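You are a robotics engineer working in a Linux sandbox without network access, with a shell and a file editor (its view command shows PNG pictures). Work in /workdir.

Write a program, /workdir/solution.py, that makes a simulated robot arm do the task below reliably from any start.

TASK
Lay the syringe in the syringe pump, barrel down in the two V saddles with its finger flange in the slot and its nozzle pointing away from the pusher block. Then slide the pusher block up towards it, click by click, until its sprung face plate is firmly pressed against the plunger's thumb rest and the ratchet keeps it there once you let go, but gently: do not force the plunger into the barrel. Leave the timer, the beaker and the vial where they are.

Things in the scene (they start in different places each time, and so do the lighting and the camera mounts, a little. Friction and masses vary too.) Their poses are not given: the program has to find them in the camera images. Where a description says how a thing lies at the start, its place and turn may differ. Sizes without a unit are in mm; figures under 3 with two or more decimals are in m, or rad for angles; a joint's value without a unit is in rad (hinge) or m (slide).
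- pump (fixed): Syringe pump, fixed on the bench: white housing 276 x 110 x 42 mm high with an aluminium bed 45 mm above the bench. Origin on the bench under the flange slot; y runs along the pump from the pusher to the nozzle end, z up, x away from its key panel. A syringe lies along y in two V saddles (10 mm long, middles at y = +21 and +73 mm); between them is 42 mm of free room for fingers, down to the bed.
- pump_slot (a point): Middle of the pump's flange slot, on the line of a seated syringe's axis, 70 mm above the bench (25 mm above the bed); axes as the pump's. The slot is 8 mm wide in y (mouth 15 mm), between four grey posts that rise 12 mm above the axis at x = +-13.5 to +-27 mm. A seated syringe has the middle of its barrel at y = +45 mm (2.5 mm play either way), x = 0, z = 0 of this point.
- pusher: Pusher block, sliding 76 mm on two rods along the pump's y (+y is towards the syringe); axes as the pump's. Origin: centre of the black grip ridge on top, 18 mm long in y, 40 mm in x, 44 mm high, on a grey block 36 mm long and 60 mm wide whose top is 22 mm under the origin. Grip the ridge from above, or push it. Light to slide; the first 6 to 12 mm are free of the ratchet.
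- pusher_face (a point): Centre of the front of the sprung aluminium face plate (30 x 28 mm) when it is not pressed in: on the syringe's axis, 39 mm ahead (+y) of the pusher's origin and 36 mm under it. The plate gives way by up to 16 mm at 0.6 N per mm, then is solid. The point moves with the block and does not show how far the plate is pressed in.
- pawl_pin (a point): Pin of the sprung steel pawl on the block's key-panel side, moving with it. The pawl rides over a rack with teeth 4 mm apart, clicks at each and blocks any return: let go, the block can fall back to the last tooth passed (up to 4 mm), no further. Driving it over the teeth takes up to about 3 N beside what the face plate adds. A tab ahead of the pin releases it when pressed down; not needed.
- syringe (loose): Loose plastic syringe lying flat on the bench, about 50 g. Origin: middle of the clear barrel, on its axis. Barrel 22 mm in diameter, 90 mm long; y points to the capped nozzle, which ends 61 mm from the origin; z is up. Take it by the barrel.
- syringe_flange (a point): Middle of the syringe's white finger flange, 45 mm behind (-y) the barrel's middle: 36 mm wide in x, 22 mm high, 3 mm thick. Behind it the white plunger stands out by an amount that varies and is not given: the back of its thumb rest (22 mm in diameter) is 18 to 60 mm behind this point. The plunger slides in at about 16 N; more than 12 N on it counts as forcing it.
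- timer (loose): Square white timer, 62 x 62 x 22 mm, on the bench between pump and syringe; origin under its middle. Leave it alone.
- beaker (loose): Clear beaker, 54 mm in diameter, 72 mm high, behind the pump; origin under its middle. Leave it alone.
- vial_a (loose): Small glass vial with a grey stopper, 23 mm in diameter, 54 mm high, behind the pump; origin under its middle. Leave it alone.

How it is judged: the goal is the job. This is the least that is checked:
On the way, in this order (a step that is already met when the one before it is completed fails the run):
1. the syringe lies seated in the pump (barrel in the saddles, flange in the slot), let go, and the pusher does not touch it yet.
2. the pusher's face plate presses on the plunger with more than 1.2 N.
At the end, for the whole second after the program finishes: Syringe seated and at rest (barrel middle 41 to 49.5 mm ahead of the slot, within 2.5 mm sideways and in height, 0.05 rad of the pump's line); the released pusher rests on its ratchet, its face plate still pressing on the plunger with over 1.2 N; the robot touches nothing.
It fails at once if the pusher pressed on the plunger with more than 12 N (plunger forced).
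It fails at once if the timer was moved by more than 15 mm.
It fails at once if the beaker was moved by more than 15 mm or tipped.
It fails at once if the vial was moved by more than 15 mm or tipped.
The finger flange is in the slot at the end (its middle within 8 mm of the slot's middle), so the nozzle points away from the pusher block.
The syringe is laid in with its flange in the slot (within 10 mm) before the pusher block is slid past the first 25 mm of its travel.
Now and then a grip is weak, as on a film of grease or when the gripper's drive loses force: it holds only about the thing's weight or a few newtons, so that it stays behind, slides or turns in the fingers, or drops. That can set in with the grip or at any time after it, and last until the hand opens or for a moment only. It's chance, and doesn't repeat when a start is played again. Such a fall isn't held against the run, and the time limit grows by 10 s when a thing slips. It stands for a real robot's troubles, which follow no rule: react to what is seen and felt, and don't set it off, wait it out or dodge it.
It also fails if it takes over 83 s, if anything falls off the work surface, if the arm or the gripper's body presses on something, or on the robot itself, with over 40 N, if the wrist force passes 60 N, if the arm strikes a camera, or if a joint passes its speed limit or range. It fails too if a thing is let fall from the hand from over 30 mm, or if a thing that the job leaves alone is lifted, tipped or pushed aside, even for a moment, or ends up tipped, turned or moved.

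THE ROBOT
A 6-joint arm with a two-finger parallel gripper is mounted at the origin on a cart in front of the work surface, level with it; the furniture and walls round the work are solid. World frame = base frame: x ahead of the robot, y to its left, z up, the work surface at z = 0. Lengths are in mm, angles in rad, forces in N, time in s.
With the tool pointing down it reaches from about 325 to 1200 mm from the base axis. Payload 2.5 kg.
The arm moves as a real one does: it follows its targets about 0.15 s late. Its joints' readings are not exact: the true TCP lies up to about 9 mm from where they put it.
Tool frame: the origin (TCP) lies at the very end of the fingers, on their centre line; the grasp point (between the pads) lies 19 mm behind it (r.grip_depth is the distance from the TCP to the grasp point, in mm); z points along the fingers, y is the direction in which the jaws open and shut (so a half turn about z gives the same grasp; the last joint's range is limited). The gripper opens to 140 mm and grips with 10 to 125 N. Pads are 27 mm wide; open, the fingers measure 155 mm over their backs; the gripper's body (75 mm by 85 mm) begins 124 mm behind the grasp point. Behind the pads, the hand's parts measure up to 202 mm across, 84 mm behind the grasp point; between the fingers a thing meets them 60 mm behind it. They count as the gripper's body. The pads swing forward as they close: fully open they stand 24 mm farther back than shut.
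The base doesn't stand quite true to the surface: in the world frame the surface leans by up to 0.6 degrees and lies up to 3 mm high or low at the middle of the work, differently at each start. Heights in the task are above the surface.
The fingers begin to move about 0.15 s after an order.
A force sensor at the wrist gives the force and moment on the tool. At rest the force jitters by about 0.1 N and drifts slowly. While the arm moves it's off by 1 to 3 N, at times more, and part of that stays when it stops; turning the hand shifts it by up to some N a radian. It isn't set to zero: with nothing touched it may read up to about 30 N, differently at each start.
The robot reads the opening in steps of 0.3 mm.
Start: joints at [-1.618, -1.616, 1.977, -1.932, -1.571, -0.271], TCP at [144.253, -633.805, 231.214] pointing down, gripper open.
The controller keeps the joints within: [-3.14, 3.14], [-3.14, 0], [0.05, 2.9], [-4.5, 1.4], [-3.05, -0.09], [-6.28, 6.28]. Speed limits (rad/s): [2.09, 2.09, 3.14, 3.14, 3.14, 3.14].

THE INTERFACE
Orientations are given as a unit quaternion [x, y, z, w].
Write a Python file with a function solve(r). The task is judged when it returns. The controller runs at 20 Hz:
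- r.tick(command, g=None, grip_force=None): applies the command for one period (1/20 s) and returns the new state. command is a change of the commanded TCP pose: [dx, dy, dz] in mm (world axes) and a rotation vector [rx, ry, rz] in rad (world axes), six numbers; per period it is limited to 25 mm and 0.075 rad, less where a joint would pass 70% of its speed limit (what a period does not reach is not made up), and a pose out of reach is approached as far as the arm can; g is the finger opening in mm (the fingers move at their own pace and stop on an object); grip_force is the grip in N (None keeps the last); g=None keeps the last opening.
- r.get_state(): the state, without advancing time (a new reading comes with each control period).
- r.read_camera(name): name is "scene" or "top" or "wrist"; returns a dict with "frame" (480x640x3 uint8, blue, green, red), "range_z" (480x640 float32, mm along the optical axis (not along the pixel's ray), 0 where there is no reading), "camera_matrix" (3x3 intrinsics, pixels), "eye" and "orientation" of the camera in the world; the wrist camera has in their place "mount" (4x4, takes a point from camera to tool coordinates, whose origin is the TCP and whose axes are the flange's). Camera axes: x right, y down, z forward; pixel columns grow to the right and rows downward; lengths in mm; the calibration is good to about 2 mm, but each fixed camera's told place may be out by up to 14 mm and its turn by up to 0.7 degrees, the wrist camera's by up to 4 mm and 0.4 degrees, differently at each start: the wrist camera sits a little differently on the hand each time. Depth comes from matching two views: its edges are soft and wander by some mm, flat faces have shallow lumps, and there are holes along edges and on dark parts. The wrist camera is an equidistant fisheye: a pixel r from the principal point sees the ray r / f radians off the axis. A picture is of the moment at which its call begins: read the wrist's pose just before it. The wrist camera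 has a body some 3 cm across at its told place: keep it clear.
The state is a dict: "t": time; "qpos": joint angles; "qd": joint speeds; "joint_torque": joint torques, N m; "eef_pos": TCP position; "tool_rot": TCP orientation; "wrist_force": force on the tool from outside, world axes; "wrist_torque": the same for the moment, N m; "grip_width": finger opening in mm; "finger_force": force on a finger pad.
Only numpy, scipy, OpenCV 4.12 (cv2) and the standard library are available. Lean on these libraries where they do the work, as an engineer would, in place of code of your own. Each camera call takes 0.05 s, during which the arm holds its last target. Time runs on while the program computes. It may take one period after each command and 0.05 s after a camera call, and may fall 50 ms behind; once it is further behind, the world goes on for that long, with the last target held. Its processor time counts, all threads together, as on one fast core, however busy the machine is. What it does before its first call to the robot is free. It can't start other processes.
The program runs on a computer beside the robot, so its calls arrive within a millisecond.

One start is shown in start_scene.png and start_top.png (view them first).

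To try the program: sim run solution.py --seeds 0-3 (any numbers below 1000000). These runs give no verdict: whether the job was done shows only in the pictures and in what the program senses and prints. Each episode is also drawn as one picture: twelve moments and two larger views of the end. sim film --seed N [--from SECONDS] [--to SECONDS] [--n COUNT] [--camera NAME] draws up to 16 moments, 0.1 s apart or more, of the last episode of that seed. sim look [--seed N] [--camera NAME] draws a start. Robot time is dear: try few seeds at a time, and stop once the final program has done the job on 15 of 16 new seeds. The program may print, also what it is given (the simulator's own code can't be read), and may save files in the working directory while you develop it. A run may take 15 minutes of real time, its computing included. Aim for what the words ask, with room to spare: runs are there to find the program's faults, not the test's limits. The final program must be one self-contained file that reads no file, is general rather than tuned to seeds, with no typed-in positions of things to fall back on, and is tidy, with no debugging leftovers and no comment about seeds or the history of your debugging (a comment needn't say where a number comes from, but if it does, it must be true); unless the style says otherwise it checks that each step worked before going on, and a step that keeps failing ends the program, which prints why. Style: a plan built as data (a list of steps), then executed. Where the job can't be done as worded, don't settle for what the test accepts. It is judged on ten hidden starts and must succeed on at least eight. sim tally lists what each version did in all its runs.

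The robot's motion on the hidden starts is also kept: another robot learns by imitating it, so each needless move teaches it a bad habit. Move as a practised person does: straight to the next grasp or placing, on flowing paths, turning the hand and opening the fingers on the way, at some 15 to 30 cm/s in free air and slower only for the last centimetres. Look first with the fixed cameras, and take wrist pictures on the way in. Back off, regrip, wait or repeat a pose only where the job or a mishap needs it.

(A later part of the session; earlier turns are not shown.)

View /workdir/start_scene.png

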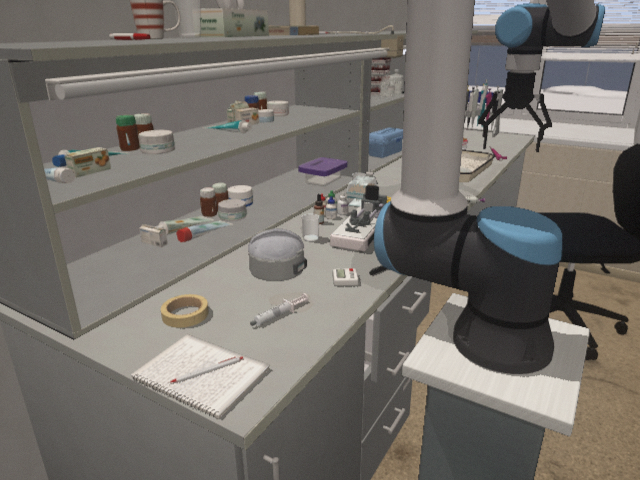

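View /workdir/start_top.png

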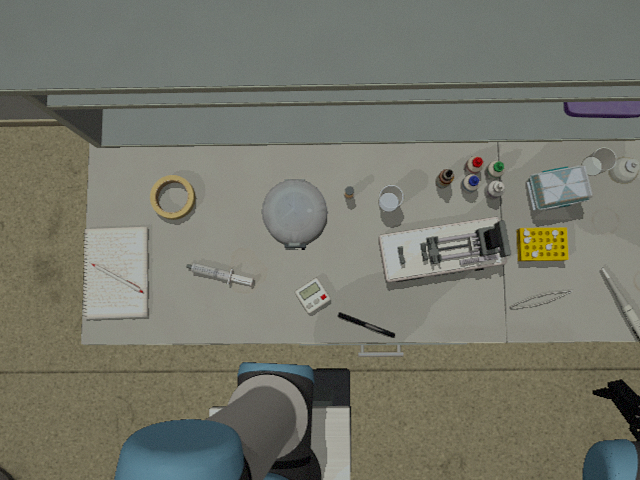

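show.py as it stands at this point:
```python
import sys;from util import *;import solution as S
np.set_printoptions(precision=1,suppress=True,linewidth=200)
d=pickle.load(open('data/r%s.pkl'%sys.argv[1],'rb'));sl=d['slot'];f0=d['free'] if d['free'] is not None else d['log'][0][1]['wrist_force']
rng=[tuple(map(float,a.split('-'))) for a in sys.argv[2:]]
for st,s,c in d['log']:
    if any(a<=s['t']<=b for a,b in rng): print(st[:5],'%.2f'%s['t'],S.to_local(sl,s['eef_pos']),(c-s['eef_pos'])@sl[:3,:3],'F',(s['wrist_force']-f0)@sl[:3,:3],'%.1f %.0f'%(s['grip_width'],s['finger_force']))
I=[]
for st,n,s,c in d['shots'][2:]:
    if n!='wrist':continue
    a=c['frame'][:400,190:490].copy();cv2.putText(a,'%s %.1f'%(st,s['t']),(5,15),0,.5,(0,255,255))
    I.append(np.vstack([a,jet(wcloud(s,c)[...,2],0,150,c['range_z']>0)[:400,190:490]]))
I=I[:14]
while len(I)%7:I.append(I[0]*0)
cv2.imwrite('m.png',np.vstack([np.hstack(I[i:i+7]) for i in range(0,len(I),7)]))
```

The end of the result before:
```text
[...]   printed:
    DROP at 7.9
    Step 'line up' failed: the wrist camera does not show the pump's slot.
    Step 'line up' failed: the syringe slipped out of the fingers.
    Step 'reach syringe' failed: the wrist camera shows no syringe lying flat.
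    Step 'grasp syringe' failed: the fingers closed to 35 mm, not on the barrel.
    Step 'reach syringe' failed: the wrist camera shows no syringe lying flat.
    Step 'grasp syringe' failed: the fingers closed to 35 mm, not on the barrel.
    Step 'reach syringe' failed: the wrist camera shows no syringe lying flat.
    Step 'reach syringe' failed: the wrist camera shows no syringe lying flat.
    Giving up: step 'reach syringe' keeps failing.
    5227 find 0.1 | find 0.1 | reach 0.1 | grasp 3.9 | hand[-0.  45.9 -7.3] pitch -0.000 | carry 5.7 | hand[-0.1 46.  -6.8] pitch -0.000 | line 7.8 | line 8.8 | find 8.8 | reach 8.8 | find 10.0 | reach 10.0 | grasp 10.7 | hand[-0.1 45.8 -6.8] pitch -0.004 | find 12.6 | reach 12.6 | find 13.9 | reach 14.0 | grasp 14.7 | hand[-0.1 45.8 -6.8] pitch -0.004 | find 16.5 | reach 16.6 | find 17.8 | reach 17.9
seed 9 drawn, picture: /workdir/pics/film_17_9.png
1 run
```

```bash
cd /workdir; python3 show.py 92337 7.5-8.0; cp m.png m2.png; python3 show.py 60394 5.5-6.2; cp m.png m3.png; python3 show.py 5227 7.9-8.4; python3 -c "
import pickle;d=pickle.load(open('data/r92337.pkl','rb'));print(d['guess'],d['slot'])"
```

View /workdir/pics/film_16_8.png

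View /workdir/m.png

View /workdir/m3.png

```text
carry 7.50 [ -3.8 155.6  59.6] [  1.  -37.6  -0. ] F [0.3 1.2 1.1] 19.2 39
carry 7.55 [ -3.3 142.1  59.7] [  1.  -37.6  -0.1] F [0.3 0.6 0.2] 19.2 39
carry 7.60 [ -2.8 128.6  59.7] [  1.  -37.6  -0.1] F [0.1 0.8 0.1] 19.2 39
carry 7.65 [ -2.3 115.2  59.7] [  1.  -36.7  -0.1] F [ 0.1  1.1 -0.7] 19.2 39
carry 7.70 [ -1.8 101.9  59.7] [  0.9 -34.5  -0.1] F [ 0.1  0.6 -0.5] 19.2 39
line  7.80 [-1.  79.2 59.7] [  0.5 -20.5  -0.2] F [ 0.6 -0.9  1.1] 24.6 0
line  7.85 [-0.8 71.6 59.7] [  0.5 -18.8  -0.1] F [0.1 0.9 0. ] 24.6 0
line  7.90 [-0.6 64.7 59.6] [  0.5 -14.4  -0.2] F [ 0.2 -0.2 -0.3] 24.6 0
line  7.95 [-0.4 58.8 59.5] [ 0.3 -8.  -0.5] F [ 0.1 -0.9  0.3] 14.6 0
line  8.00 [-0.2 54.9 59.5] [ 0.2 -1.2 -0.9] F [ 0.2 -1.   0.3] 2.3 0
grasp 5.50 [-57.1 525.1 -63.7] [-0.3 -0.  -0.2] F [-1.  -0.   4.9] 19.5 39
grasp 5.55 [-57.1 525.1 -63.7] [-0.3 -0.  -0.2] F [-1.1 -0.1  5. ] 19.5 39
carry 5.60 [-57.1 525.1 -63.7] [-0.3 -0.   0. ] F [-1.3 -0.1  4.7] 19.5 39
carry 5.65 [-57.1 525.1 -63.6] [-0.3 -0.   1.2] F [0.2 0.3 2. ] 19.5 39
carry 5.70 [-57.3 525.1 -63.4] [-0.1 -0.   4.2] F [-0.6  0.5 -0.7] 19.5 39
carry 5.75 [-57.5 525.1 -62.5] [ 0.1 -0.   8.7] F [-0.9  0.5 -0.5] 24.3 0
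carry 5.80 [-57.6 525.  -60.1] [ 0.2 -0.  14.3] F [-0.9  0.  -1.1] 24.6 0
carry 5.85 [-57.7 525.  -55.9] [ 0.3 -0.  20.5] F [-0.6 -0.1 -1.6] 24.6 0
carry 5.90 [-57.7 525.  -49.6] [ 0.4 -0.3 26.4] F [-0.4  0.6 -1.7] 24.6 0
carry 5.95 [-57.6 524.8 -41.2] [ 0.4 -1.5 31.3] F [-0.2  1.1 -1.1] 14.6 0
reach 6.05 [-56.8 524.1 -21.5] [-0.4 -0.8 11.8] F [-0.2  0.1  3.2] 0.0 0
reach 6.10 [-56.4 523.8 -15.5] [-0.8 -0.5  7.1] F [-0.9 -0.1  2.4] 0.0 0
reach 6.15 [-56.5 523.6 -12.2] [-0.6 -0.3  6.9] F [-0.3  0.5  0.7] 0.0 0
reach 6.20 [-56.8 523.5  -9.7] [-0.3 -0.2  9.9] F [-0.6  0.4  0.1] 10.0 0
line  7.90 [ 3.7 69.8 60.2] [ -2.9 -17.8  -0.1] F [ 0.1 -0.1 -1.3] 19.2 39
line  7.95 [ 2.6 63.1 60.2] [ -2.4 -13.4  -0.2] F [ 0.1 -0.8 -0.8] 19.2 39
line  8.00 [ 1.7 57.5 60.2] [-1.7 -7.1 -0.6] F [-0.3 -1.5 -1. ] 19.2 39
line  8.05 [ 1. 54. 60.] [-1.  -0.6 -1. ] F [ 0.3 -2.  -0.9] 19.2 39
line  8.10 [ 0.6 52.7 59.7] [-0.6  5.  -1.3] F [-0.3 -1.9 -0.3] 24.3 0
line  8.15 [ 0.3 53.7 59.3] [-0.4  9.1 -1.7] F [-0.2 -1.  -0.1] 24.6 0
line  8.20 [ 0.2 56.3 58.8] [-0.2 12.1 -2. ] F [-0.2 -1.4 -0.6] 24.6 0
line  8.25 [ 0.1 60.2 58.1] [-0.1 13.7 -2.2] F [ 0.5 -1.2  0.5] 24.6 0
line  8.30 [ 0.1 64.8 57.3] [-0.1 14.2 -2.3] F [-0.1 -0.6 -0.2] 24.6 0
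line  8.35 [ 0.  69.9 56.5] [-0.1 13.4 -2.1] F [-0.3 -0.2 -0.4] 14.6 0
line  8.40 [-0.  74.8 55.7] [-0.  11.8 -1.8] F [ 0.   0.1 -0.8] 2.3 0
[[ 8.06245407e-01  5.91581223e-01 -0.00000000e+00  6.86591903e+02]
 [-5.91581223e-01  8.06245407e-01  0.00000000e+00 -3.16885015e+02]
 [ 0.00000000e+00  0.00000000e+00  1.00000000e+00  4.93422890e+01]
 [ 0.00000000e+00  0.00000000e+00  0.00000000e+00  1.00000000e+00]] [[ 9.94867373e-01 -1.01187503e-01  0.00000000e+00  5.19312113e+02]
 [ 1.01187503e-01  9.94867373e-01  0.00000000e+00 -3.19305362e+02]
 [-0.00000000e+00  0.00000000e+00  1.00000000e+00  7.00000000e+01]
 [ 0.00000000e+00  0.00000000e+00  0.00000000e+00  1.00000000e+00]]
```

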